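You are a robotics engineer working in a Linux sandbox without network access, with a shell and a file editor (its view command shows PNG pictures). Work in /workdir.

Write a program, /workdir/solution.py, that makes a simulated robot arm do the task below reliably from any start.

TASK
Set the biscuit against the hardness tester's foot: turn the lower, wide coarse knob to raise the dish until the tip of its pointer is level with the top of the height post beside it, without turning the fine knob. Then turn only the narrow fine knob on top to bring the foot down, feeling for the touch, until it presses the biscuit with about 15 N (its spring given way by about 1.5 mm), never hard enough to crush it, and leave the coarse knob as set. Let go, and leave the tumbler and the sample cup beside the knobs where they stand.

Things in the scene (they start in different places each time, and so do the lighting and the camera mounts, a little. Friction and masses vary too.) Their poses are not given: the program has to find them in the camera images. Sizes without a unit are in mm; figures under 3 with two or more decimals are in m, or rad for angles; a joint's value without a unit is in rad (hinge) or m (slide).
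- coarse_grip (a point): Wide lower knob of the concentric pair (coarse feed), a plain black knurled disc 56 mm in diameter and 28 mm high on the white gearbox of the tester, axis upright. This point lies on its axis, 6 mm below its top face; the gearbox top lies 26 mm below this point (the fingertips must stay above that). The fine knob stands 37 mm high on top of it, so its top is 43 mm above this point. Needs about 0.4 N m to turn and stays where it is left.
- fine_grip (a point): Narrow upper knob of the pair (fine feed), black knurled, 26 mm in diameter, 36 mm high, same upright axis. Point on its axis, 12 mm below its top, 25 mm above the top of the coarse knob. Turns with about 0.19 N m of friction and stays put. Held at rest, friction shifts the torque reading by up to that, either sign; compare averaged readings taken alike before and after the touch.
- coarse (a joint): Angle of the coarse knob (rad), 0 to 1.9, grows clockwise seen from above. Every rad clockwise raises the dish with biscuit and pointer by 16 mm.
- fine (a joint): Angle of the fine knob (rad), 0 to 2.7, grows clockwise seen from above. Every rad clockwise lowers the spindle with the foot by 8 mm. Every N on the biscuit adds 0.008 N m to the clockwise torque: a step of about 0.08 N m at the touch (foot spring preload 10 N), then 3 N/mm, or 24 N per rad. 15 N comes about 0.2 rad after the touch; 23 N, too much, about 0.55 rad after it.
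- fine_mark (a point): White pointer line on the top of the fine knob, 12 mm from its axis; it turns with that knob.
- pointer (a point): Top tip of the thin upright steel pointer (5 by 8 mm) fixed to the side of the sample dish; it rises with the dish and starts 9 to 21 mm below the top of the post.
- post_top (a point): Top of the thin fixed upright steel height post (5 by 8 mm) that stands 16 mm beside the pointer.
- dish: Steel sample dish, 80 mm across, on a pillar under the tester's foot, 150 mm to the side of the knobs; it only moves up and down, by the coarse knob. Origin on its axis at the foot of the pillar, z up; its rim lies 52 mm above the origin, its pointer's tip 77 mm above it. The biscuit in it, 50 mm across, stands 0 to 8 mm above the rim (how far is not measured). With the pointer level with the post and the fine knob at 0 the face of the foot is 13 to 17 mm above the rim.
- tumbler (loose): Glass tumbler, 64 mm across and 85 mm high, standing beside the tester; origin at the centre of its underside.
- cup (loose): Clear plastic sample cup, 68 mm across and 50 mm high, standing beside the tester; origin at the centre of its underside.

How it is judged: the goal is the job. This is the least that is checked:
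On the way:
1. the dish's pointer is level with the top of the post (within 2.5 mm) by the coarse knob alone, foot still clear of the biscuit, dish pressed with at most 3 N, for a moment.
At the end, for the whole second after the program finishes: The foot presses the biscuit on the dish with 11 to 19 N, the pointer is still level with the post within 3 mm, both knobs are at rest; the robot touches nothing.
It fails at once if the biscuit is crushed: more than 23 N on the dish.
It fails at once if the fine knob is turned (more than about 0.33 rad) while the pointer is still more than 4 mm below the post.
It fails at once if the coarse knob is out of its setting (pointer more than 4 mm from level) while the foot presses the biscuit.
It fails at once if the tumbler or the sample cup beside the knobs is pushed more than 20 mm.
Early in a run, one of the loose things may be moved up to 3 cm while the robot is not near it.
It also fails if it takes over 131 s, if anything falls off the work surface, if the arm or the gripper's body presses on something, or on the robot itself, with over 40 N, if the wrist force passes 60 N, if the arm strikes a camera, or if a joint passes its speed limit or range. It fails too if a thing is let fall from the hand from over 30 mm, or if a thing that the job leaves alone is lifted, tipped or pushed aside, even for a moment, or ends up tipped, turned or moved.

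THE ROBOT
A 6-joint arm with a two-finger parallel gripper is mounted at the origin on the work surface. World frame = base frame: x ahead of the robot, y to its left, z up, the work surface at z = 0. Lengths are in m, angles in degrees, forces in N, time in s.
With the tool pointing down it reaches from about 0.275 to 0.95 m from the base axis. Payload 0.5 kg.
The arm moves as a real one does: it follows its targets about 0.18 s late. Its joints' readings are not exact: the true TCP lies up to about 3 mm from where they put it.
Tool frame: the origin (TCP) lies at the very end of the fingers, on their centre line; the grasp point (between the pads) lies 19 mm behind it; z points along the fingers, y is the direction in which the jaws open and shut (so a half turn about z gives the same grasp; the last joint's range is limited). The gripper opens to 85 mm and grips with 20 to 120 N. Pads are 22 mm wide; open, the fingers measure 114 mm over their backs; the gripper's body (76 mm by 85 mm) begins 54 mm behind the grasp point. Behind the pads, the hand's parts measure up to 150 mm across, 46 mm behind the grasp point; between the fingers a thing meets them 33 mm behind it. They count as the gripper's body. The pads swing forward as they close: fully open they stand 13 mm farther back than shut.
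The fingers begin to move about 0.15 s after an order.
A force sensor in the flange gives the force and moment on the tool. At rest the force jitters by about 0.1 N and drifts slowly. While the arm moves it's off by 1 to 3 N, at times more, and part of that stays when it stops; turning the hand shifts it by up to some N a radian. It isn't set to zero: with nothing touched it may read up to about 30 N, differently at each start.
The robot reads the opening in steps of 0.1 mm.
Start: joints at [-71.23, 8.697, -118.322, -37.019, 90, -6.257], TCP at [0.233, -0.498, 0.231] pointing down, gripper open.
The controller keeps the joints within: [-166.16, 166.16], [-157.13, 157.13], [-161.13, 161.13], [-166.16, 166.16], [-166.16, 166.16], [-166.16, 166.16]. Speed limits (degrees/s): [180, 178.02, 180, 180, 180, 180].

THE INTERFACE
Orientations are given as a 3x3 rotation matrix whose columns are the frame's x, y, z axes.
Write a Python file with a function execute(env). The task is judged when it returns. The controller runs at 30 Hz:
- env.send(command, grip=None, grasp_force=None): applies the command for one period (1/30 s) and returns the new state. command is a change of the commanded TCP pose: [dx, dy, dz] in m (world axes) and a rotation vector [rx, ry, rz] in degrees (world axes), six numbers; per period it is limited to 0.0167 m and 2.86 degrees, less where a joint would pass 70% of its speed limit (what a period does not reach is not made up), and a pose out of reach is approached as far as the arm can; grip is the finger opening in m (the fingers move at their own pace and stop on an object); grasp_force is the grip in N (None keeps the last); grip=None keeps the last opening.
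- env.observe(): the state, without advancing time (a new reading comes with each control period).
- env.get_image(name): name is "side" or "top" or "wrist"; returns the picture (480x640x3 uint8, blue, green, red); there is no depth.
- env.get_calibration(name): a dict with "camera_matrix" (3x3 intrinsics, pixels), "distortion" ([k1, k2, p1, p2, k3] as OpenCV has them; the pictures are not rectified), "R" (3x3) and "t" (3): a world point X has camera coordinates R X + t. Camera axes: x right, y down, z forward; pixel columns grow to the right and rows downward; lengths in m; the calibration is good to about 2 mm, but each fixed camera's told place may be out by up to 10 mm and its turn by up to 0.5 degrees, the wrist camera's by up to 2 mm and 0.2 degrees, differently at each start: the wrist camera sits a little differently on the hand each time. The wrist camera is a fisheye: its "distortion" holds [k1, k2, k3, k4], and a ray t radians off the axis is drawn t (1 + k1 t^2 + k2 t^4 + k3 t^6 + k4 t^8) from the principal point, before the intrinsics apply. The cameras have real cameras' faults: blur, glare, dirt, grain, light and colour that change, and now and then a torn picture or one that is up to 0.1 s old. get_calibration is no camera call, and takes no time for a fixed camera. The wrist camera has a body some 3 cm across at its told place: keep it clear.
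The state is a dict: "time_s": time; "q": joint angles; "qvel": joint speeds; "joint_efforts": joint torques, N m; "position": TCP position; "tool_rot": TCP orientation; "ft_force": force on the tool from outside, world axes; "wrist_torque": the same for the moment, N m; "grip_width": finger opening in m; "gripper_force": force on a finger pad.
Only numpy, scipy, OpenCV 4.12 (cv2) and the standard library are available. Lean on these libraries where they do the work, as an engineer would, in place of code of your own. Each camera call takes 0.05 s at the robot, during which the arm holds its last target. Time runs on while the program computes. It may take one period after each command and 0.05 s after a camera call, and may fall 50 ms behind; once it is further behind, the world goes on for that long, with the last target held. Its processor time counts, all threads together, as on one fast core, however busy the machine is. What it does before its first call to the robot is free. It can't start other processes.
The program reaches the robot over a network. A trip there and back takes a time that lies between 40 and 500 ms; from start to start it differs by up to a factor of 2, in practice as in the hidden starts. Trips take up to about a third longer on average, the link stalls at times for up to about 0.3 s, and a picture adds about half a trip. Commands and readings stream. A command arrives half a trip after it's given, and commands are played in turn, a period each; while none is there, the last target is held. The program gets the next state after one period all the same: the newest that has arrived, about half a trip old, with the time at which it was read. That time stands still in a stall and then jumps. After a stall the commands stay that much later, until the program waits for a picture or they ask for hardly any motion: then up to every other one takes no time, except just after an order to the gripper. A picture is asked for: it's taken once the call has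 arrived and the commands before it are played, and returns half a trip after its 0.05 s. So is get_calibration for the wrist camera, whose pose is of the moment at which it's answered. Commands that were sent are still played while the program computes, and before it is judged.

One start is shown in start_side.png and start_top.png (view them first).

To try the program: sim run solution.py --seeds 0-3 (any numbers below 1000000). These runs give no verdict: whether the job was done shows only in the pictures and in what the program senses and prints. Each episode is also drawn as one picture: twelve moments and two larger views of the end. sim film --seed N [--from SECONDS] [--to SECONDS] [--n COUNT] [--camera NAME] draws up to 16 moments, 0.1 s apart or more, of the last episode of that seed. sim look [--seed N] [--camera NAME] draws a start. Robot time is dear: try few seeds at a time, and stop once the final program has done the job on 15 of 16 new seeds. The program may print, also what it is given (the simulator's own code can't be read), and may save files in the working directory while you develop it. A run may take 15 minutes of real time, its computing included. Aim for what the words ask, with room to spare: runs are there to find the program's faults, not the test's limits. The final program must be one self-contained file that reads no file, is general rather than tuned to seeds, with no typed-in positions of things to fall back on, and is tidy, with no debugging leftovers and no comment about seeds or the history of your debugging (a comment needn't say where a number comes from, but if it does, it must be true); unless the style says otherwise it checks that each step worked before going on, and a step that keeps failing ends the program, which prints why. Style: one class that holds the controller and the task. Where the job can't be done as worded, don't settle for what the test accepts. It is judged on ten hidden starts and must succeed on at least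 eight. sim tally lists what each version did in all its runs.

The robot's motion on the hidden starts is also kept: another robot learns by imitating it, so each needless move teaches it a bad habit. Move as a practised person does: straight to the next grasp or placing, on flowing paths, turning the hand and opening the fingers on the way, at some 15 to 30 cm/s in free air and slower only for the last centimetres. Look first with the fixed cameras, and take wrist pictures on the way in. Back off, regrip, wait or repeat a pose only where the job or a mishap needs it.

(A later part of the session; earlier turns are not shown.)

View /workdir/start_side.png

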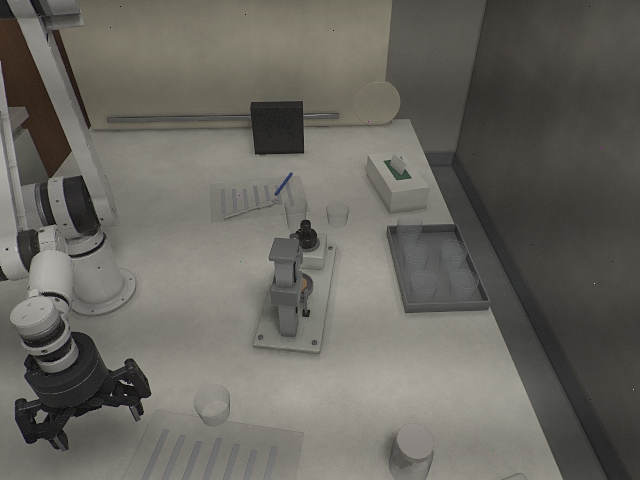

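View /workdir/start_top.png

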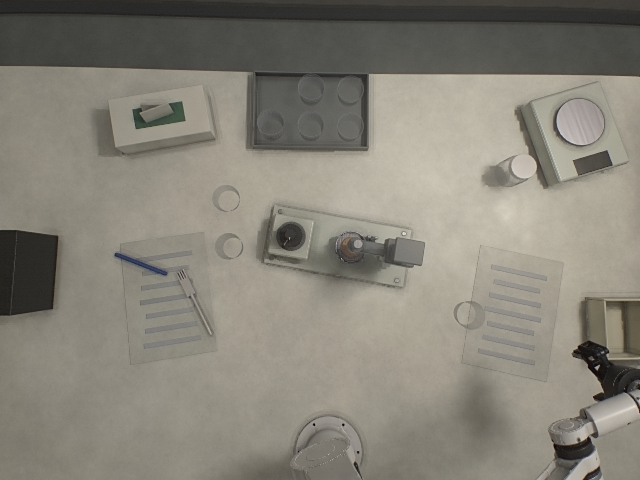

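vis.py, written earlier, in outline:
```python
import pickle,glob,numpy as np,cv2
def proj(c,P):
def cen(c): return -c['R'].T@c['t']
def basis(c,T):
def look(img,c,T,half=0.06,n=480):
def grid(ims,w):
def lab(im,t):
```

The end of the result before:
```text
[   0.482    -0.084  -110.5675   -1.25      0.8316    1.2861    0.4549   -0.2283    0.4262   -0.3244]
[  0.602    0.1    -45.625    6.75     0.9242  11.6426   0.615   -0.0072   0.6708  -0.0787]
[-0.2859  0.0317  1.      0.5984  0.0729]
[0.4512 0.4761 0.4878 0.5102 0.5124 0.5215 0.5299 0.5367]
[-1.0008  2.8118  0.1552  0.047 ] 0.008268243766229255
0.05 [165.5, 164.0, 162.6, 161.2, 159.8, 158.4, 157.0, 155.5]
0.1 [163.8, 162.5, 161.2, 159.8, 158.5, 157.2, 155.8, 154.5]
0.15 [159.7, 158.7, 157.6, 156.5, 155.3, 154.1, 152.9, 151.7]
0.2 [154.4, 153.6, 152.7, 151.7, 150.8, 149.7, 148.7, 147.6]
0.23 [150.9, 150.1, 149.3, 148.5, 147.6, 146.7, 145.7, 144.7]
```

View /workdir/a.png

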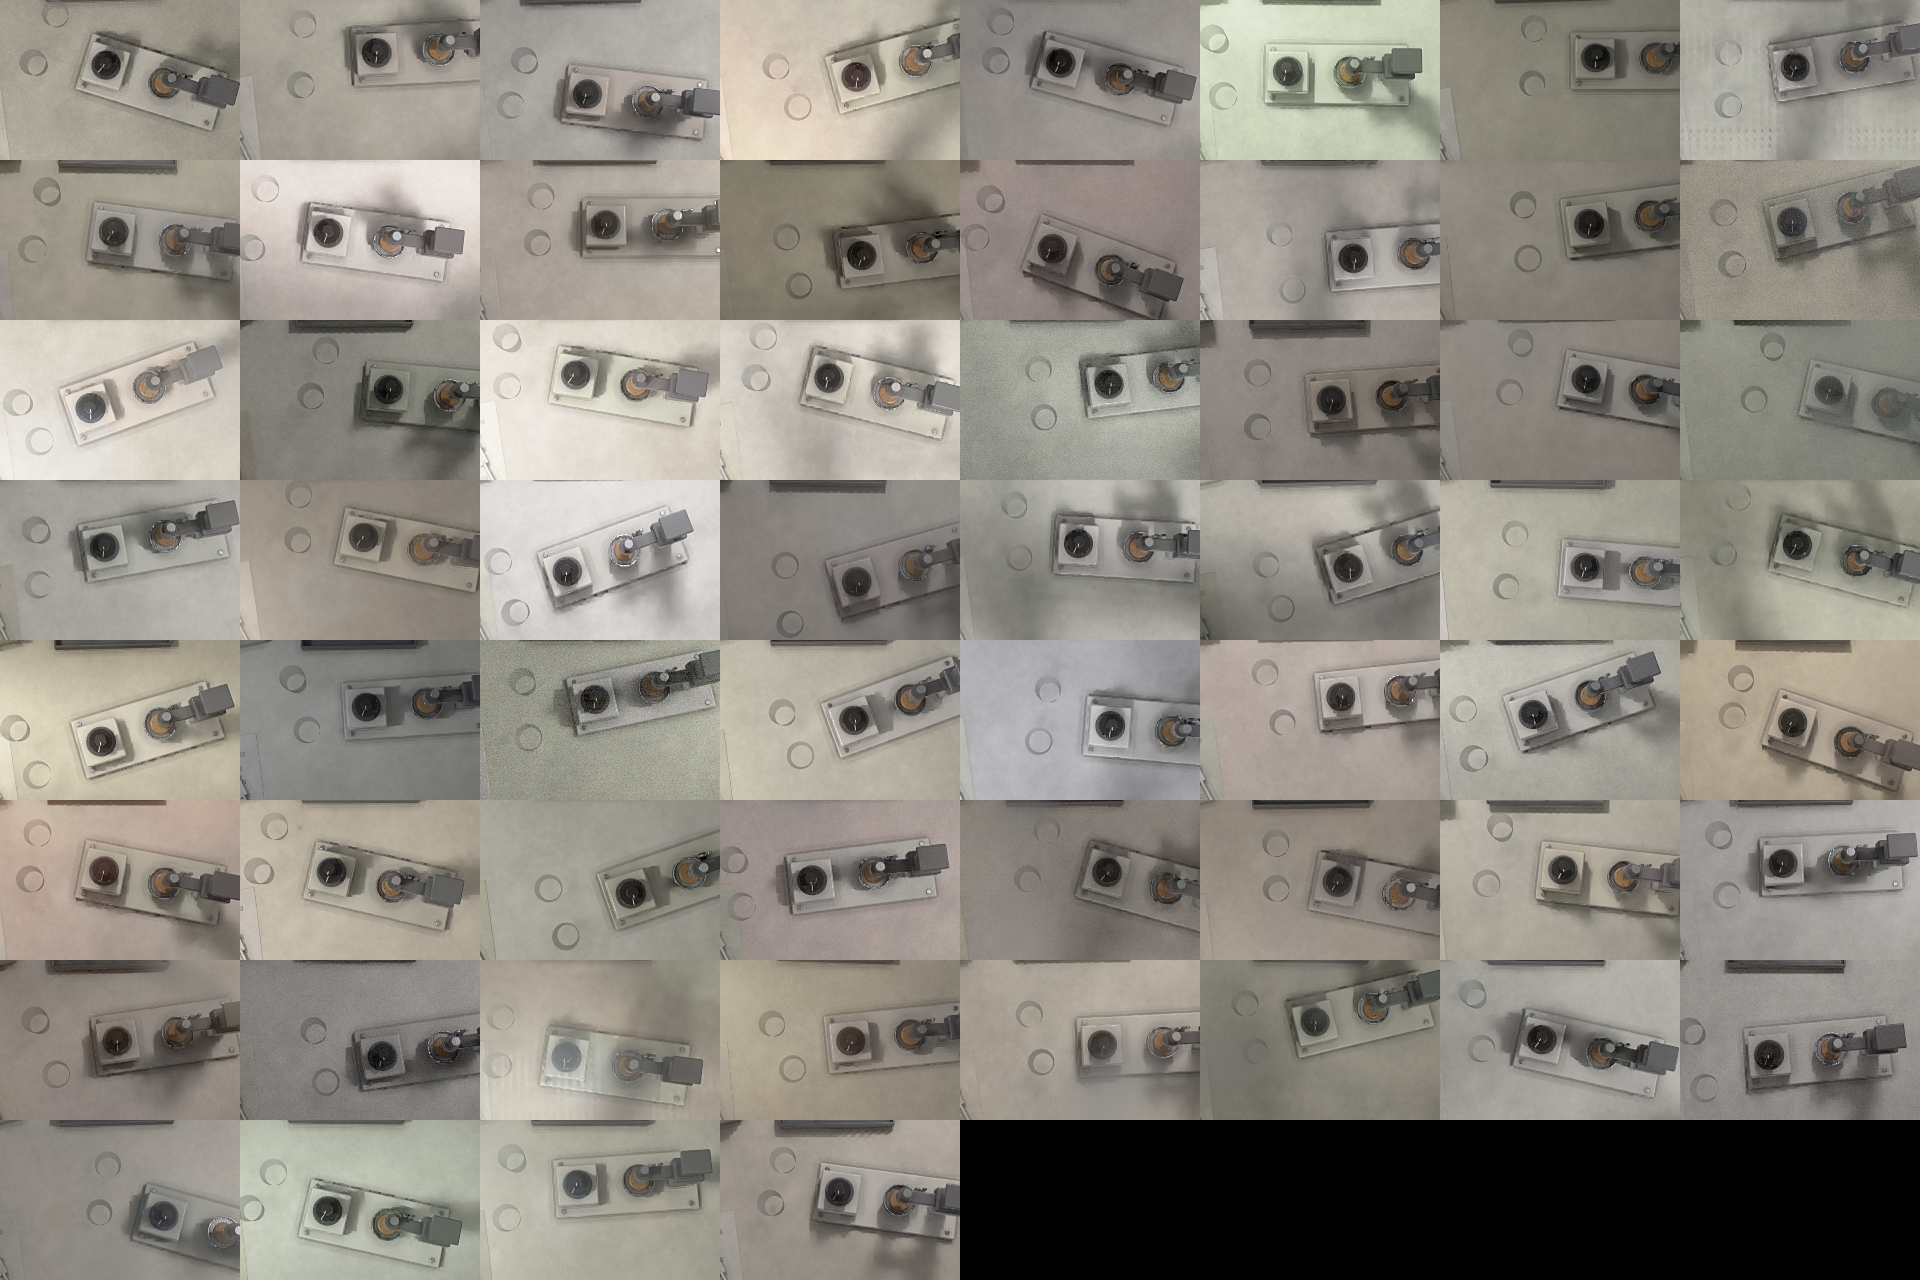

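```bash
cd /workdir; cat > solution.py <<'E'
"""Sets a biscuit against the foot of a hardness tester.

The top camera finds the tester. On the way to the knobs the wrist camera looks
under the tester's arm at the pointer and the post, and then down at the knobs.
The coarse knob is turned by the gap that was seen, the fine knob by feel.

Lengths are in m and angles in rad. The tester's frame has its origin on the work
surface under the knobs, u towards the dish, z up and v = z x u. A yaw of the hand
is the heading of the tool's x axis, on whose side the wrist camera sits.
"""
import cv2
import numpy as np
from scipy import ndimage
from scipy.interpolate import BPoly
from scipy.spatial.transform import Rotation


class BiscuitSetter:
    RATE = 30
    ATTEMPTS = 3

    # The tester, in its own frame.
    KNOB_STACK = ((0.0355, 0.059, 0.062), (0.028, 0.062, 0.090), (0.013, 0.090, 0.127))  # radius, z, z
    COARSE_WIDTH, FINE_WIDTH = 0.056, 0.026
    PLATE_Z = 0.010
    DISH_U, DISH_RADIUS, DISH_Z = 0.150, 0.040, 0.060
    CAP_U, CAP_RADIUS, CAP_Z = 0.250, 0.028, 0.257
    POINTER_U, POST_U, BARS_V, BAR_WIDTH = 0.186, 0.202, 0.030, 0.008
    POST_Z = 0.098
    TIP_ABOVE_RIM = 0.025
    # Outlines as they appear from the side view, on the upright plane through both bars.
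    POINTER_LENGTH, POST_LENGTH = 0.033, 0.0675

    # Its mechanics.
    DISH_RISE_PER_RAD = 0.016
    FINE_RANGE = 2.7
    TORQUE_PER_NEWTON = 0.008
    PRELOAD, NEWTONS_PER_RAD, TARGET_FORCE = 10.0, 24.0, 15.0

    # The hand.
    HOVER_Z, COARSE_Z, FINE_Z, CLEAR_Z = 0.135, 0.076, 0.103, 0.165
    COARSE_OPENING, FINE_OPENING = 0.076, 0.050
    GRASP_FORCE = 70.0
    SIDE_VIEWS = ((0.190, -0.120), (0.165, -0.115), (0.205, -0.110))  # u and v of the camera
    SIDE_VIEW_Z = 0.048
    LEAST_RADIUS = 0.325  # the elbow's limit is near when the hand is low
    WRIST_LIMIT = np.radians(160)

    def __init__(self, env):
        self.env = env
        self.state = env.observe()
        self.position = self.state["position"].copy()  # the commanded pose
        self.yaw = self.hand_yaw()
        self.knob = None  # x and y of the knobs' axis
        self.heading = None  # of the tester's u axis

        wrist = env.get_calibration("wrist")
        self.state = env.observe()
        tool = self.state["tool_rot"]
        self.lens = wrist["camera_matrix"], wrist["distortion"]
        self.mount_rotation = wrist["R"] @ tool
        self.mount_offset = tool.T @ (-wrist["R"].T @ wrist["t"] - self.state["position"])

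    # ------------------------------------------------------------------ task

    def run(self):
        self.find_tester()
        self.level_pointer()
        self.grasp(self.FINE_WIDTH, self.FINE_OPENING)
        self.press_biscuit()
        self.release(self.FINE_OPENING)
        self.glide([self.over_knob(self.CLEAR_Z)], self.yaw)
        self.hold(0.3)

    def level_pointer(self):
        """Brings the pointer level with the post. Ends with the fingers open round the fine knob."""
        for view in self.SIDE_VIEWS:
            self.go_to_side_view(view)
            side = self.photograph()
            before = self.centre_over_knob()
            gap = self.measure_gap(side)
            if gap is None:
                print("pointer and post not seen clearly")
                continue
            print(f"pointer {gap * 1e3:.1f} mm below the post")
            yaw = self.yaw
            if abs(gap) < 0.001:
                self.glide([self.over_knob(self.FINE_Z)], yaw, speed=0.1)
                return
            self.glide([self.over_knob(self.COARSE_Z)], yaw, speed=0.1)
            self.grasp(self.COARSE_WIDTH, self.COARSE_OPENING)
            self.turn_coarse(gap / self.DISH_RISE_PER_RAD)
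            self.release(self.COARSE_OPENING)
            self.glide([self.over_knob(self.FINE_Z)], yaw)
            rise = self.measure_rise(before, self.photograph(), gap)
            print(f"dish rose {rise * 1e3:.1f} mm")
            if abs(rise - gap) < 0.002:
                return
        raise RuntimeError("could not bring the pointer level with the post")

    def go_to_side_view(self, view):
        """Brings the camera low beside the dish, on the robot's side, with the elbow within its range."""
        camera = self.on_tester(*view, 0.0)
        for turn in np.radians(np.arange(30, -1, -5)):
            yaw = self.heading + turn
            goal = camera - self.pointing_down(yaw) @ self.mount_offset
            if np.hypot(*goal[:2]) >= self.LEAST_RADIUS:
                break
        goal[:2] *= max(1.0, self.LEAST_RADIUS / np.hypot(*goal[:2]))
        goal[2] = self.SIDE_VIEW_Z
        if np.linalg.norm(self.position[:2] - self.knob) < 0.05:
            bends = [self.over_knob(0.22), np.r_[goal[:2], 0.18]]
        else:
            bends = [self.on_tester(0.33, -0.17, 0.23), self.on_tester(0.17, -0.15, 0.15)]
        self.glide(bends + [goal], yaw, grip=self.COARSE_OPENING)

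    def centre_over_knob(self):
        """Goes above the knobs and finds their axis in a wrist picture, which it returns."""
        # The hand faces the pointer's side of the dish, wound back enough for the fine knob's whole range.
        bearing = np.arctan2(self.knob[1], self.knob[0])
        yaw = max(self.heading + np.radians(100), bearing + self.FINE_RANGE - self.WRIST_LIMIT)
        lift = self.position + [0, 0, 0.11] + 0.3 * np.r_[self.knob - self.position[:2], 0]
        self.glide([lift, self.on_tester(0.0, -0.05, 0.165), self.over_knob(self.HOVER_Z)], yaw)
        for attempt in range(self.ATTEMPTS):
            if attempt:
                self.glide([self.position], self.yaw + 0.3)  # glare changes with the viewpoint
            shot = self.photograph()
            knob, match = self.fit_knob(shot)
            if match > 0.35:
                self.knob = knob
                return shot
        raise RuntimeError("the wrist camera does not find the knobs")

    def turn_coarse(self, angle):
        """Turns the held knob clockwise. The held hand is drawn onto the knob's axis, which refines it."""
        goal = self.yaw - angle
        states = self.glide([self.position], goal, turn_rate=0.7)
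        states += self.wait_for(lambda: abs(self.hand_yaw() - goal) < 0.03, "the coarse knob does not turn")
        jaws = np.array([s["tool_rot"][:2, 1] for s in states])
        pulls = np.array([s["position"][:2] - self.knob for s in states])
        self.knob = self.knob + np.linalg.lstsq(jaws, (jaws * pulls).sum(1), rcond=0.1)[0]

    def press_biscuit(self):
        """Turns the held fine knob clockwise to the touch, then on to the target force.

        The command leads the last angle known to be free by little more than the turn
        that follows the touch, so no delay of the link can lead to a crushed biscuit.
        """
        start = self.yaw
        squeeze = (self.TARGET_FORCE - self.PRELOAD) / self.NEWTONS_PER_RAD
        step = self.PRELOAD * self.TORQUE_PER_NEWTON
        angles, torques = [0.0], [0.0]  # readings taken while the knob turns
        touch = friction = None
        free = rate = 0.0
        deadline = self.state["time_s"] + 40
        while touch is None or angles[-1] < touch + squeeze - 0.025:
            if self.state["time_s"] > deadline:
                raise RuntimeError("the fine knob does not turn")
            if touch is None and free > self.FINE_RANGE - 0.06:
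                raise RuntimeError("the foot does not reach the biscuit")
            goal = min(free + squeeze + 0.05, self.FINE_RANGE) if touch is None else touch + squeeze
            rate = np.clip((goal - (start - self.yaw)) / 0.12, 0.0, min(rate + 0.08, 0.6))
            self.command(self.position, self.yaw - rate / self.RATE)

            angle = start - self.hand_yaw()
            if angle < angles[-1] + 0.002:
                continue
            angles.append(angle)
            torques.append(self.state["wrist_torque"][2])
            if touch is None:
                touch, friction = self.find_touch(np.array(angles), np.array(torques), step)
                free = angles[max(-3, -len(angles))]
        force = (np.median(torques[-4:]) - friction) / self.TORQUE_PER_NEWTON
        print(f"touch after {touch:.2f} rad, stopped {start - self.yaw - touch:.2f} rad later at {force:.1f} N")
        if not 11 < force < 19:
            raise RuntimeError(f"the foot presses with {force:.1f} N")

    @staticmethod
    def find_touch(angles, torques, step):
        """The angle at which the torque stepped up and the torque before it, or two Nones."""
        earlier = (angles > max(0.05, angles[-1] - 0.35)) & (angles < angles[-1] - 0.08)
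        if earlier.sum() < 4:
            return None, None
        friction = np.median(torques[earlier])
        raised = torques > friction + 0.55 * step
        if not raised[-3:].all():
            return None, None
        last_free = np.flatnonzero(~raised)[-1]
        return angles[last_free:last_free + 2].mean(), friction

    # ---------------------------------------------------------------- motion

    def command(self, position, yaw, **gripper):
        turn = np.degrees(yaw - self.yaw)
        self.state = self.env.send(np.r_[position - self.position, 0.0, 0.0, turn], **gripper)
        self.position, self.yaw = np.array(position), yaw
        return self.state

    def glide(self, points, yaw, speed=0.22, turn_rate=1.1, **gripper):
        """Moves along the Bezier curve with these control points at the given mean speeds."""
        curve = BPoly(np.array([self.position, *points])[:, None], [0, 1])(np.linspace(0, 1, 200))
        along = np.r_[0, np.cumsum(np.linalg.norm(np.diff(curve, axis=0), axis=1) + 1e-9)]
        first_yaw = self.yaw
        duration = max(along[-1] / speed, abs(yaw - first_yaw) / turn_rate, 0.5)
        states = []
        for t in np.linspace(0, 1, round(duration * self.RATE) + 1)[1:]:
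            share = t * t * (3 - 2 * t)
            position = np.array([np.interp(share * along[-1], along, c) for c in curve.T])
            states.append(self.command(position, first_yaw + share * (yaw - first_yaw), **gripper))
        return states

    def hold(self, seconds):
        for _ in range(round(seconds * self.RATE)):
            self.command(self.position, self.yaw)

    def wait_for(self, condition, complaint, **gripper):
        states = []
        while not condition():
            if len(states) > 4 * self.RATE:
                raise RuntimeError(complaint)
            states.append(self.command(self.position, self.yaw, **gripper))
        return states

    def grasp(self, width, opening):
        """Closes on the knob of this width."""
        self.wait_for(lambda: self.state["gripper_force"] > 0.6 * self.GRASP_FORCE,
                      "the fingers close on nothing", grip=width - 0.012, grasp_force=self.GRASP_FORCE)
        held = self.state["grip_width"]
        if abs(held - width) > 0.005:
            self.release(max(opening, held + 0.01))
            raise RuntimeError(f"the fingers hold something {held * 1e3:.0f} mm wide, not the knob")

    def release(self, opening):
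        held = self.state["grip_width"]
        self.wait_for(lambda: self.state["grip_width"] > min(held + 0.003, opening - 0.001),
                      "the fingers do not open", grip=opening)

    def hand_yaw(self):
        tool = self.state["tool_rot"]
        return np.arctan2(tool[1, 0], tool[0, 0])

    @staticmethod
    def pointing_down(yaw):
        return Rotation.from_euler("xz", [np.pi, yaw]).as_matrix()

    def over_knob(self, z):
        return np.r_[self.knob, z]

    def on_tester(self, u, v, z):
        return self.place(self.knob, self.heading, u, v, z)

    @staticmethod
    def place(origin, heading, u, v, z):
        """World points from coordinates, which may be arrays, in a frame standing on the work surface."""
        c, s = np.cos(heading), np.sin(heading)
        return np.stack(np.broadcast_arrays(origin[0] + u * c - v * s, origin[1] + u * s + v * c, z), -1)

    # --------------------------------------------------------------- cameras

    def photograph(self):
        """A wrist picture taken at rest, with the camera's rotation and place."""
        self.hold(0.3)
        for _ in range(self.ATTEMPTS):
            image = self.env.get_image("wrist")
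            self.state = self.env.observe()
            if np.abs(self.state["qvel"]).max() < 3:
                break
        tool = self.state["tool_rot"]
        return {"image": cv2.medianBlur(image, 3).astype(np.float32), "R": self.mount_rotation @ tool.T,
                "centre": self.state["position"] + tool @ self.mount_offset}

    def wrist_colours(self, shot, points):
        """The colours in a wrist picture at a grid of world points."""
        rays = (points - shot["centre"]) @ shot["R"].T
        matrix, distortion = self.lens
        aside = np.hypot(rays[..., 0], rays[..., 1])
        angle = np.arctan2(aside, rays[..., 2])
        radius = angle * np.polyval([*distortion[::-1], 1], angle ** 2)
        pixels = rays[..., :2] * (radius / (aside + 1e-9))[..., None] * matrix.diagonal()[:2] + matrix[:2, 2]
        return cv2.remap(shot["image"], pixels.astype(np.float32), None, cv2.INTER_CUBIC)

    @staticmethod
    def fixed_colours(image, camera, points):
        """The colours in a fixed camera's picture at a grid of world points."""
        rays = points @ camera["R"].T + camera["t"]
        flat = rays[..., :2] / rays[..., 2:]
        k1, k2, _, _, k3 = camera["distortion"]
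        flat = flat * np.polyval([k3, k2, k1, 1], (flat ** 2).sum(-1, keepdims=True))
        matrix = camera["camera_matrix"]
        pixels = flat * matrix.diagonal()[:2] + matrix[:2, 2]
        return cv2.remap(image, pixels.astype(np.float32), None, cv2.INTER_LINEAR, borderMode=cv2.BORDER_REPLICATE)

    def find_tester(self):
        camera = self.env.get_calibration("top")
        for _ in range(self.ATTEMPTS):
            image = self.env.get_image("top").astype(np.float32)
            knob, heading, match = self.match_tester(image, camera)
            if match > 1.6:
                self.knob, self.heading = knob, self.align_to_plate(image, camera, knob, heading)
                return
        raise RuntimeError("the top camera does not find the tester")

    def match_tester(self, image, camera):
        """The place and heading at which dark knob, dish, orange biscuit and column cap fit best."""
        cell, corner = 0.003, np.array([0.2, -0.55])
        x, y = np.mgrid[0:230, 0:350] * cell

        def plan(z):
            return self.fixed_colours(image, camera, self.place(corner, 0.0, x, y, z))

        def dark_discs(view, radius):
            half = round((radius + 0.011) / cell)
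            ring = np.hypot(*np.mgrid[-half:half + 1, -half:half + 1]) * cell > radius
            grey = np.pad(view.mean(2), half, mode="edge")
            grey[::2, ::2] += 8  # keeps blank areas from matching
            return cv2.matchTemplate(grey, ring.astype(np.float32), cv2.TM_CCOEFF_NORMED)

        low = plan(self.DISH_Z)
        warmth = (low[..., 2] - low[..., 0]) / (low.sum(2) + 30)
        orange = ndimage.gaussian_filter(warmth, 3) - ndimage.gaussian_filter(warmth, 12)
        knobs = dark_discs(low, self.KNOB_STACK[0][0])
        dishes = dark_discs(low, self.DISH_RADIUS) + 0.5 * np.clip(orange / 0.05, 0, 1)
        caps = dark_discs(plan(self.CAP_Z), self.CAP_RADIUS)

        peaks = np.argwhere((knobs == ndimage.maximum_filter(knobs, 9)) & (knobs > 0.3))
        if not len(peaks):
            return None, None, 0.0
        headings = np.radians(np.arange(-180, 180))
        directions = np.array([np.cos(headings), np.sin(headings)])
        scores = sum(ndimage.map_coordinates(found, peaks.T[:, :, None] + directions[:, None] * u / cell, order=1)
                     for found, u in ((knobs, 0.0), (dishes, self.DISH_U), (caps, self.CAP_U)))
        peak, turn = np.unravel_index(scores.argmax(), scores.shape)
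        return corner + peaks[peak] * cell, headings[turn], scores.max()

    def align_to_plate(self, image, camera, knob, heading):
        """The nearby heading along which the long edges of the base plate run."""
        shade = np.log(ndimage.gaussian_filter(image.mean(2), 0.7) + 10)
        u = np.arange(-0.055, 0.29, 0.002)
        v = np.r_[np.linspace(-0.09, -0.05, 41), np.linspace(0.05, 0.09, 41)][:, None]

        def straightness(angle):
            strips = self.fixed_colours(shade, camera, self.place(knob, angle, u, v, self.PLATE_Z))
            edges = np.tanh(np.diff(strips.reshape(2, 41, -1), axis=1) / 0.02)
            return (edges.mean(2) ** 2).sum()

        return max(heading + np.radians(np.arange(-4, 4.1, 0.25)), key=straightness)

    def fit_knob(self, shot):
        """The knobs' axis from their dark outline in a wrist picture, and how well that matches (0 to 1)."""
        cell, half, height = 0.0005, 120, 0.075
        knob, centre = self.knob, shot["centre"]
        around = np.linspace(0, 2 * np.pi, 72)
        for reach in (60, 8):
            sight = np.r_[knob, height] - centre
            right = np.cross(sight, [0, 0, 1])
            axes = np.array([right, np.cross(sight, right)])
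            axes /= np.linalg.norm(axes, axis=1, keepdims=True)

            rows, columns = np.mgrid[-half - reach:half + reach + 1, -half - reach:half + reach + 1] * cell
            view = self.wrist_colours(shot, centre + sight + np.stack([columns, rows], -1) @ axes).mean(2)
            edges = np.array(np.gradient(cv2.GaussianBlur(view, (0, 0), 1.5)))
            edges /= np.hypot(*edges) + 4

            shape = np.zeros((2 * half + 1, 2 * half + 1), np.uint8)
            for radius, *ends in self.KNOB_STACK:
                rays = self.place(knob, around, radius, 0.0, np.array(ends)[:, None]).reshape(-1, 3) - centre
                pixels = rays @ axes.T / (rays @ sight)[:, None] * (sight @ sight) / cell + half
                cv2.fillConvexPoly(shape, cv2.convexHull(np.round(pixels * 16).astype(np.int32)), 255, shift=4)
            outline = -np.array(np.gradient(cv2.GaussianBlur(shape.astype(np.float32), (0, 0), 1.0)))

            match = sum(cv2.matchTemplate(e, o, cv2.TM_CCORR) for e, o in zip(edges, outline))
            shift = np.array(cv2.minMaxLoc(match)[3]) - reach
            ray = sight + shift * cell @ axes
            knob = (centre + ray * sight[2] / ray[2])[:2]
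        return knob, match.max() / np.hypot(*outline).sum()

    def measure_gap(self, shot):
        """How far the pointer's tip is below the top of the post in a side view, or None if unclear."""
        cell = 0.00025
        u = np.arange(self.POINTER_U - 0.022, self.POST_U + 0.022, cell)
        z = np.arange(self.POST_Z + 0.016, 0.015, -cell)
        colours = self.wrist_colours(shot, self.on_tester(u, self.BARS_V, z[:, None]))
        shade = np.log(np.maximum(colours.mean(2), 0) + 10)

        def strip(image, middle, width):
            return image[:, np.abs(u - middle) <= width / 2].mean(1)

        # Sideways, both bars are dark stripes.
        across = np.tanh(ndimage.gaussian_filter(shade, (6, 2), order=(0, 1)) / 0.015)
        shifts = np.arange(-0.010, 0.010, cell)
        stripes = 0
        for middle, low, high in ((self.POINTER_U, 0.055, 0.078), (self.POST_U, 0.040, 0.092)):
            profile = across[(z > low) & (z < high)].mean(0)
            for side in (-1, 1):
                stripes = stripes + side * np.interp(middle + shifts + side * self.BAR_WIDTH / 2, u, profile)
        shift = shifts[stripes.argmax()]

        # An end of a bar is an edge that does not run on to both sides of it.
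        darkening = -ndimage.gaussian_filter(shade, 2, order=(1, 0)) / 0.03

        def ends(middle, sign):
            beside = np.minimum(*(sign * strip(darkening, middle + side * 0.0075, 0.003) for side in (-1, 1)))
            return np.tanh(sign * strip(darkening, middle, 0.006) - np.maximum(beside, 0))

        def top(middle, lower_end, length, low, high):
            backing = np.interp(length - z, -z, ndimage.maximum_filter1d(lower_end, 5))
            score = np.where((z > low) & (z < high), ends(middle, 1) + 0.7 * backing, 0)
            best = z[score.argmax()]
            return best, score.max() - score[np.abs(z - best) > 0.002].max()

        pointer_u, post_u = self.POINTER_U + shift, self.POST_U + shift
        socket = np.tanh(sum(strip(darkening, post_u + side * 0.0055, 0.002) for side in (-1, 1)) / 4)
        post, post_margin = top(post_u, socket, self.POST_LENGTH, self.POST_Z - 0.009, self.POST_Z + 0.009)
        pointer, pointer_margin = top(pointer_u, ends(pointer_u, -1), self.POINTER_LENGTH, post - 0.024, post + 0.008)
        self.dbg = dict(colours=colours, u=u, z=z, shift=shift, post=post, pointer=pointer, m=(stripes.max(), post_margin, pointer_margin))
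        if stripes.max() < 1.0 or min(post_margin, pointer_margin) < 0.15:
            return None
        return post - pointer

    def measure_rise(self, before, after, gap):
        """How far the dish rose between two pictures from above the knobs, from its near half."""
        height = self.POST_Z - gap - self.TIP_ABOVE_RIM
        dish = self.on_tester(self.DISH_U, 0.0, 0.0)
        towards = before["centre"] - dish
        angles = np.arctan2(towards[1], towards[0]) + np.linspace(-1.4, 1.4, 70)
        radii = np.arange(0.012, 0.043, 0.0005)[:, None]

        def pattern(shot, z):
            colours = self.wrist_colours(shot, self.place(dish, angles, radii, 0.0, z))
            edges = ndimage.gaussian_filter(np.log(np.maximum(colours, 0) + 10), (2, 2, 0), order=(1, 0, 0))
            edges += 2 * (edges - edges.mean(2, keepdims=True))  # colour counts for more than shading
            return edges.ravel() / np.linalg.norm(edges)

        first = pattern(before, height)
        return max(gap + np.arange(-0.022, 0.008, 0.00025), key=lambda rise: first @ pattern(after, height + rise))


def execute(env):
    try:
        BiscuitSetter(env).run()
    except RuntimeError as reason:
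        print(f"stopped: {reason}")
E
cat > off.py <<'E'
from vis import *
import time
from solution import BiscuitSetter as B
def mk(c):
    b=B.__new__(B);b.lens=c['camera_matrix'],c['distortion'];return b
def sh(s,i=0): return dict(image=cv2.medianBlur(s['im'][i],3).astype(np.float32),R=s['c']['R'],centre=cen(s['c']))
def draw(b,t=''):
    d=b.dbg;w=cv2.normalize(d['colours'],None,0,255,cv2.NORM_MINMAX).astype(np.uint8)
    for uu,zz in((b.POST_U,d['post']),(b.POINTER_U,d['pointer'])):
        x=int(abs(d['u']-uu-d['shift']).argmin());y=int(abs(d['z']-zz).argmin())
        for s in(-1,1): cv2.line(w,(x+s*18,y),(x+s*28,y),(0,0,255))
    return lab(w,t)
if __name__=='__main__':
  o=pickle.load(open(sorted(glob.glob('d/p0_*'))[0],'rb'));c=o['top_c'];b=mk(o['wrist_c']);A=[]
  for f in sorted(glob.glob('tops/*'))+['pics/look_%d.png'%i for i in range(8,20)]:
    im=cv2.imread(f).astype(np.float32);t=time.time();k,h,m=b.match_tester(im,c);h2=b.align_to_plate(im,c,k,h);A.append([*k,np.degrees(h2),np.degrees(h2-h),m,time.time()-t])
  A=np.array(A);print(A.min(0),A.max(0),np.sort(A[:,4])[:6],A[:,3].mean(),A[:,3].std());np.save('d/poses.npy',A)
  ims=[]
  for f in sorted(glob.glob('d/p[23]_*')):
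    o=pickle.load(open(f,'rb'));S=o['shots'];im=o['top'].astype(np.float32)
    k,h,m=b.match_tester(im,o['c']);b.knob,b.heading=k,b.align_to_plate(im,o['c'],k,h)
    b.knob,q=b.fit_knob(sh(S[2]));print(f,np.degrees(b.heading),(b.knob-o['k'])*1e3,q)
    for j in (0,1):
      for i in range(len(S[j]['im'])):
        g=b.measure_gap(sh(S[j],i));d=b.dbg;print('    ',j,g is not None,np.array([d['post']-d['pointer'],d['post'],d['shift']])*1e3,np.array(d['m']))
      ims.append(draw(b))
    if 'p2' in f:
        for a in (2,3,4): print('rise',[b.measure_rise(sh(S[a]),sh(S[j]),.0131) for j in (5,6)])
  cv2.imwrite('a.png',grid(ims,6))
E
python3 off.py
```

View /workdir/a.png

```text
[   0.482    -0.085  -110.5       0.        1.549     0.1528] [  0.602    0.125  -70.25     4.       2.6005   0.3259] [1.549  1.7276 1.8533 1.8829 1.9416 1.991 ] 1.8125000000000009 0.9760588979268735
d/p2_4132.pkl -109.75 [-0.1334  0.4299] 0.72839314
     0 True [13.   99.25 -2.  ] [3.6747 0.8927 0.8274]
     1 True [12.75 99.5  -2.5 ] [3.449  0.8072 0.8792]
rise [np.float64(0.01160000000000002), np.float64(0.013600000000000022)]
rise [np.float64(0.014100000000000022), np.float64(0.015100000000000023)]
rise [np.float64(0.010100000000000019), np.float64(0.013350000000000022)]
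d/p3_482_30.pkl -108.5 [-0.426  -0.2358] 0.7362967
     0 True [15.5 95.5 -3. ] [1.0799 0.6738 0.6847]
     0 True [15.5 94.5 -2.5] [1.3267 0.5069 0.7072]
     1 True [16.  94.  -2.5] [2.7568 0.6086 0.6688]
     1 True [15.75 94.   -2.  ] [2.7056 0.53   0.6796]
d/p3_490_-23.pkl -86.75 [-0.0722 -0.2617] 0.7053589
     0 True [17.  97.5  0. ] [3.9884 0.5754 0.5665]
     0 True [ 17.   100.     0.75] [3.9879 0.5077 0.5147]
     1 True [17.5 99.5  0.5] [3.9881 0.3542 0.6108]
     1 True [17.25 99.25  1.  ] [3.9874 0.5588 0.5677]
d/p3_514_114.pkl -78.75 [0.0603 0.3196] 0.73026276
     0 True [ 15.5  101.25   0.75] [1.9629 0.306  0.567 ]
     0 True [ 15.75 100.75   0.75] [2.0466 0.4345 0.6447]
     1 True [15.   99.75 -0.75] [2.8223 0.6617 0.8346]
     1 True [15.   99.5  -0.25] [2.8203 0.5995 0.8322]
d/p3_524_124.pkl -72.0 [-0.2719 -0.2587] 0.72091806
     0 True [ 16.25 101.    -0.5 ] [3.4476 0.6977 0.3239]
     0 True [ 16.25 101.75  -0.25] [3.494  0.5687 0.4704]
     1 True [ 16.5 101.5  -1.5] [3.3011 0.3096 0.3411]
     1 True [ 16.   101.25  -0.75] [3.3975 0.4126 0.5267]
d/p3_532_-1.pkl -94.75000000000001 [-0.0528  0.0442] 0.6262795
     0 True [ 16.25 100.5    0.25] [2.7608 0.6935 0.6005]
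     0 True [ 16.5  100.75   0.25] [2.8014 0.7324 0.8422]
     1 True [ 16.75 100.75   0.  ] [2.7277 0.6699 0.6295]
     1 True [ 16.5 101.    0.5] [2.8186 0.573  0.947 ]
d/p3_560_84.pkl -99.0 [ 0.2309 -0.1543] 0.72772676
     0 True [17.75 95.5   0.75] [3.9776 0.5544 0.5797]
     0 True [18.   96.5   1.25] [3.9816 0.7212 0.5596]
     1 True [18.   96.    1.25] [3.9593 0.5585 0.6897]
     1 True [18.25 96.25  1.75] [3.955  0.6253 0.6555]
d/p3_568_34.pkl -107.25 [0.2094 0.1904] 0.7108367
     0 True [17.75 98.5  -1.  ] [3.0161 0.7354 0.5994]
     0 True [18.  98.5 -0.5] [3.1134 0.7508 0.6265]
     1 True [17.25 97.5  -1.25] [2.9899 0.6252 0.2975]
     1 True [17.25 97.5  -0.75] [3.0318 0.5946 0.2919]
d/p3_578_-5.pkl -79.0 [-0.0786  0.1191] 0.7116749
     0 True [ 12.75 101.     0.25] [3.9483 0.7501 0.6935]
     0 True [ 12.75 101.25   0.5 ] [3.9466 0.744  0.5922]
     1 True [ 12.75 100.5    0.  ] [3.8731 0.6362 0.9217]
     1 True [ 12.5  100.25   0.5 ] [3.8834 0.6354 0.9006]
```

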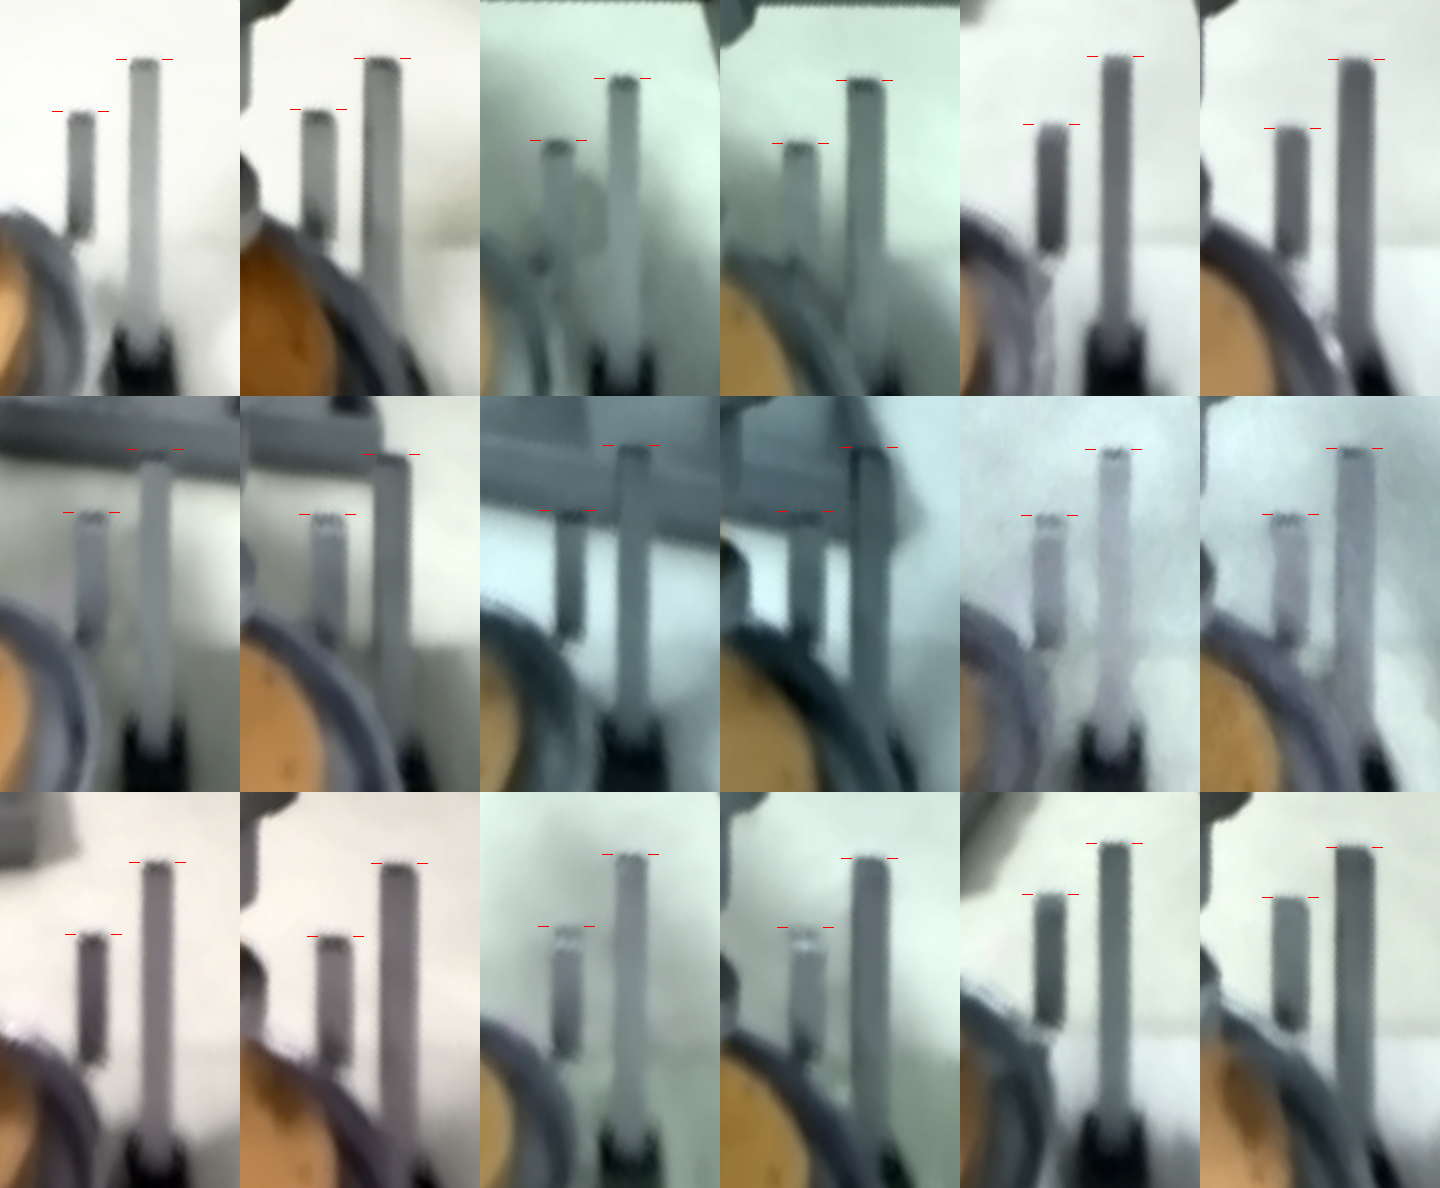

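```bash
cd /workdir; python3 - <<'E'
s=open('solution.py').read()
a=s.index('    def measure_gap');b=s.index('    def measure_rise')
s=s[:a]+'''    def measure_gap(self, shot):
        """How far the pointer's tip is below the top of the post in a side view, or None if unclear."""
        cell = 0.00025
        u = np.arange(self.POINTER_U - 0.022, self.POST_U + 0.022, cell)
        z = np.arange(self.POST_Z + 0.016, 0.012, -cell)
        colours = self.wrist_colours(shot, self.on_tester(u, self.BARS_V, z[:, None]))
        shade = np.log(np.maximum(colours.mean(2), 0) + 10)

        def at(image, right=0.0, down=0.0):
            return np.roll(image, (-round(down / cell), -round(right / cell)), (0, 1))

        def mean(image, width=cell, height=cell):
            return cv2.blur(image, (round(width / cell) | 1, round(height / cell) | 1))

        darkening = -ndimage.gaussian_filter(shade, 2, order=(1, 0)) / 0.03
        narrow = mean(darkening, 0.002)

        def ends(sign):
            """An end of a bar is an edge that does not run on to both sides of it."""
            beside = np.minimum(sign * at(narrow, -0.0075), sign * at(narrow, 0.0075))
            return np.tanh(sign * mean(darkening, 0.006) - np.maximum(beside, 0))

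        def backing(lower_end, length):
            return 0.7 * at(ndimage.maximum_filter1d(lower_end, 5, axis=0), down=length)

        # Each point is scored as the top of a dark bar, whose lower end vouches for a faint top.
        across = mean(np.tanh(ndimage.gaussian_filter(shade, (4, 2), order=(0, 1)) / 0.015), height=0.024)
        sides = at(across, self.BAR_WIDTH / 2, 0.012) - at(across, -self.BAR_WIDTH / 2, 0.012)
        tops = ends(1) + 0.3 * sides
        socket = np.tanh((at(narrow, -0.0055) + at(narrow, 0.0055)) / 4)
        posts = tops + backing(socket, self.POST_LENGTH)
        pointers = at(tops + backing(ends(-1), self.POINTER_LENGTH), self.POINTER_U - self.POST_U)
        posts[np.abs(z - self.POST_Z) > 0.010] = 0
        pointers[np.abs(z - self.POST_Z + 0.011) > 0.021] = 0
        column = ((posts.max(0) + pointers.max(0)) * (np.abs(u - self.POST_U) < 0.009)).argmax()

        heights, margins = [], []
        for scores in (posts[:, column], pointers[:, column]):
            heights.append(z[scores.argmax()])
            margins.append(scores.max() - scores[np.abs(z - heights[-1]) > 0.002].max())
        gap = heights[0] - heights[1]
        self.dbg = dict(colours=colours, u=u, z=z, shift=u[column]-self.POST_U, post=heights[0], pointer=heights[1], m=(posts[:, column].max(), pointers[:, column].max(), *margins))
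        return gap if min(margins) > 0.2 and -0.008 < gap < 0.024 else None

'''+s[b:]
s=s.replace('''        tool = self.state["tool_rot"]
        return {"image": cv2.medianBlur(image, 3).astype(np.float32), "R": self.mount_rotation @ tool.T,
                "centre": self.state["position"] + tool @ self.mount_offset}
''','''        tool = self.state["tool_rot"]
        return {"image": self.despeckle(image), "R": self.mount_rotation @ tool.T,
                "centre": self.state["position"] + tool @ self.mount_offset}

    @staticmethod
    def despeckle(image):
        """Removes single bad pixels and keeps thin lines."""
        neighbours = np.uint8([[1, 1, 1], [1, 0, 1], [1, 1, 1]])
        return np.clip(image, cv2.erode(image, neighbours), cv2.dilate(image, neighbours)).astype(np.float32)
''').replace('match > 1.6','match > 1.2').replace('np.arange(-4, 4.1, 0.25)','np.arange(-7, 7.1, 0.25)')
open('solution.py','w').write(s)
s=open('off.py').read().replace("cv2.medianBlur(s['im'][i],3).astype(np.float32)","B.despeckle(s['im'][i])");open('off.py','w').write(s)
E
python3 off.py
cat > clear.py <<'E'
from vis import *
from solution import BiscuitSetter as B
import itertools
A=list(np.load('d/poses.npy')[:,:3])+[(x,y,h) for x in(.475,.6) for y in(-.07,.03,.13) for h in(-111,-70)]
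H=[(x,y,z) for x in(-.012,.012) for y in(-.057,-.035,.035,.057) for z in(0,-.035)]+[(x,y,z) for x in(-.02,.02) for y in(-.075,.075) for z in(-.06,-.09)]
H+=[(.045*np.cos(a),.045*np.sin(a),z) for a in np.arange(0,6.28,.5) for z in(-.073,-.11,-.15,-.2)]+[(.08+.016*np.cos(a),.02+.016*np.sin(a),-.142+z) for a in np.arange(0,6.28,.8) for z in(-.016,.016)]
H=np.array(H)
OB=dict(col=((.22,.28),(-.031,.031),(0,.26)),arm=((.13,.22),(-.019,.019),(.09,.205)),dish=((.11,.21),(-.04,.04),(0,.1)),gear=((-.048,.048),(-.048,.048),(0,.06)),knob=((-.028,.028),(-.028,.028),(0,.09)),fine=((-.013,.013),(-.013,.013),(0,.129)))
res=[]
for x,y,h in A:
    b=B.__new__(B);b.knob=np.array([x,y]);b.heading=np.radians(h);b.position=np.array([.233,-.498,.231]);b.yaw=np.radians(-65);b.mount_offset=np.array([.08,.02,-.142]);T=[]
    def cmd(p,yaw,**k): b.position,b.yaw=np.array(p),yaw;T.append((b.position,yaw))
    b.command=cmd;b.photograph=lambda:0;b.fit_knob=lambda s:(b.knob,1)
    for v in B.SIDE_VIEWS[:int(__import__('sys').argv[1])]: b.go_to_side_view(v);b.centre_over_knob()
    P=np.array([p+H@B.pointing_down(yw).T for p,yw in T])-np.r_[b.knob,0];c,s=np.cos(b.heading),np.sin(b.heading);P=P@np.array([[c,-s,0],[s,c,0],[0,0,1]])
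    d=[np.linalg.norm(np.maximum(np.maximum(np.array(o)[:,0]-P,P-np.array(o)[:,1]),0),axis=-1).min() for o in OB.values()]
    Q=np.array([p for p,_ in T]);r=np.hypot(Q[:,0],Q[:,1]);q3=np.degrees(np.arccos(np.maximum(-1,-1.0008+2.8118*((np.sqrt(r*r-.0036)-.1552)**2+(Q[:,2]-.047)**2))))
    res.append([*np.array(d)*1e3,r.min(),q3.max(),len(T)/30,np.linalg.norm(np.diff(Q,axis=0),axis=1).max()*30])
res=np.array(res);print(list(OB),'r q3 T vmax');print(res[:-12].min(0),res[:-12].max(0));print(np.c_[A[-12:],res[-12:]].round(3))
E
python3 clear.py 1; python3 clear.py 3 | head -2
```

```text
[   0.482    -0.085  -110.5       0.        1.549     0.1864] [  0.602    0.125  -70.25     6.25     2.6005   0.4097] [1.549  1.7276 1.8533 1.8829 1.9416 1.991 ] 1.9375 1.3101831402941766
d/p2_4132.pkl -109.75 [-0.2838 -0.047 ] 0.7333599
     0 True [13.25 99.25 -2.5 ] [1.8319 2.0508 0.8886 0.8255]
     1 True [13.   99.25 -3.  ] [1.6248 1.8963 0.7241 0.8765]
rise [np.float64(0.01160000000000002), np.float64(0.013850000000000022)]
rise [np.float64(0.014350000000000022), np.float64(0.015350000000000023)]
rise [np.float64(0.010100000000000019), np.float64(0.013350000000000022)]
d/p3_482_30.pkl -108.5 [-0.426  -0.2358] 0.7383539
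     0 True [15.75 95.5  -3.25] [1.8943 1.3502 0.7208 0.7637]
     0 True [15.5 94.5 -2.5] [1.8844 1.3742 0.5698 0.7386]
     1 True [16.25 94.   -2.5 ] [1.6164 1.6001 0.6162 0.5786]
     1 True [16.   93.75 -2.  ] [1.5949 1.439  0.3844 0.4165]
d/p3_490_-23.pkl -86.75 [-0.0722 -0.2617] 0.7034142
     0 True [17.  97.5  0. ] [1.9321 2.0878 0.6115 0.4957]
     0 True [ 17. 100.   1.] [1.9437 2.0587 0.5894 0.4705]
     1 True [17.25 99.25  0.5 ] [1.6464 2.101  0.5237 0.6605]
     1 True [17.5 99.5  1. ] [1.5494 2.0693 0.4481 0.6258]
d/p3_514_114.pkl -78.75 [0.0603 0.3196] 0.73266435
     0 True [ 15.5  101.     0.75] [1.0481 1.4735 0.4631 0.598 ]
     0 True [ 15.5 100.5   0.5] [1.1089 1.4451 0.6011 0.8223]
     1 True [14.75 99.5  -0.75] [1.5811 1.605  0.6533 0.8271]
     1 True [14.75 99.25  0.  ] [1.5914 1.6286 0.6509 0.7597]
d/p3_524_124.pkl -72.0 [-0.2719 -0.2587] 0.7233959
     0 True [ 16.25 100.75  -0.25] [1.4035 1.8357 0.6597 0.4829]
     0 True [ 16.5  101.75   0.  ] [1.454  1.9807 0.656  0.5763]
     1 True [ 16.5 101.5  -1.5] [0.9872 1.1922 0.3008 0.3152]
     1 True [ 16.25 101.25  -1.  ] [1.1515 1.4021 0.4181 0.5085]
d/p3_532_-1.pkl -94.75000000000001 [-0.0528  0.0442] 0.63137054
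     0 True [ 16.25 100.25   0.25] [1.7231 1.5762 0.7116 0.7022]
     0 True [ 16.25 100.5    0.25] [1.6754 1.7819 0.7479 0.8158]
     1 True [ 16.25 100.5    0.  ] [1.3348 1.4074 0.5755 0.7368]
     1 True [ 16.75 101.     0.5 ] [1.3131 1.6649 0.6069 0.8909]
d/p3_560_84.pkl -99.0 [ 0.2309 -0.1543] 0.7306422
     0 True [17.5  95.25  0.75] [1.9824 2.1982 0.4832 0.5361]
     0 True [18.   96.25  0.75] [1.9987 2.1953 0.6689 0.4483]
     1 True [18.5 96.   1.5] [1.7198 1.9968 0.6191 0.5739]
     1 True [18.5  96.25  1.75] [1.6958 2.0348 0.6179 0.5432]
d/p3_568_34.pkl -107.25 [0.2094 0.1904] 0.7120379
     0 True [17.75 98.25 -1.  ] [1.7323 1.6643 0.7161 0.6598]
     0 True [17.75 98.25 -0.5 ] [1.7447 1.7156 0.7828 0.7132]
     1 True [17.25 97.25 -1.  ] [1.6196 1.4048 0.5468 0.3703]
     1 True [17.5  97.5  -0.75] [1.6294 1.4462 0.6034 0.5186]
d/p3_578_-5.pkl -79.0 [-0.0786  0.1191] 0.7112387
     0 True [ 12.75 101.     0.25] [1.9305 1.9834 0.7989 0.6743]
     0 True [ 12.75 101.25   0.25] [1.916  1.9862 0.8098 0.6053]
     1 True [ 12.75 100.5    0.  ] [1.6022 2.0522 0.6856 0.8402]
     1 True [ 12.5  100.25   0.5 ] [1.5999 2.0344 0.6381 0.8286]
['col', 'arm', 'dish', 'gear', 'knob', 'fine'] r q3 T vmax
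[ 39.2414  33.5333  34.675   41.7906  45.      18.6369   0.3048 134.6338   2.9667   0.3275] [ 58.8202  38.504   34.8072  41.9742  45.2131  20.874    0.4846 157.2787   4.0667   0.3323]
[[   0.475   -0.07  -111.      37.623   38.504   34.808   41.804   45.213   20.874    0.324  157.569    3.133    0.331]
 [   0.475   -0.07   -70.      58.82    38.504   34.655   41.804   45.213   20.874    0.439  141.269    3.       0.328]
 [   0.475    0.03  -111.      29.095   23.477    8.      24.064   30.635   19.459    0.293  159.155    4.067    0.329]
 [   0.475    0.03   -70.      58.82    38.504   34.68    41.804   45.213   20.874    0.398  147.235    3.3      0.331]
 [   0.475    0.13  -111.      27.41    31.508   16.411   33.861   37.61    17.721    0.259  161.081    4.533    0.329]
 [   0.475    0.13   -70.      58.82    38.504   34.702   41.804   45.213   20.874    0.379  149.919    3.7      0.328]
 [   0.6     -0.07  -111.      55.405   38.504   34.808   41.804   45.213   20.874    0.435  140.907    3.267    0.332]
 [   0.6     -0.07   -70.      58.82    38.504   34.686   41.804   45.213   20.874    0.55   124.6      3.4      0.329]
 [   0.6      0.03  -111.      51.289   35.449   34.807   41.793   45.021   19.552    0.394  144.726    3.833    0.328]
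 [   0.6      0.03   -70.      58.82    38.504   34.7     41.804   45.213   20.874    0.519  129.543    3.633    0.332]
 [   0.6      0.13  -111.      48.121   32.638   34.806   41.879   45.      18.084    0.362  146.974    4.4      0.33 ]
 [   0.6      0.13   -70.      58.82    38.504   34.714   41.804   45.213   20.874    0.504  131.69     3.967    0.33 ]]
['col', 'arm', 'dish', 'gear', 'knob', 'fine'] r q3 T vmax
[ 39.2414  29.1591  19.9543  30.7385  40.6141  18.5822   0.3048 135.0518   7.6667   0.3279] [ 41.0731  34.2727  19.9543  31.2934  43.3099  20.874    0.4818 157.2787   9.4      0.3329]
```

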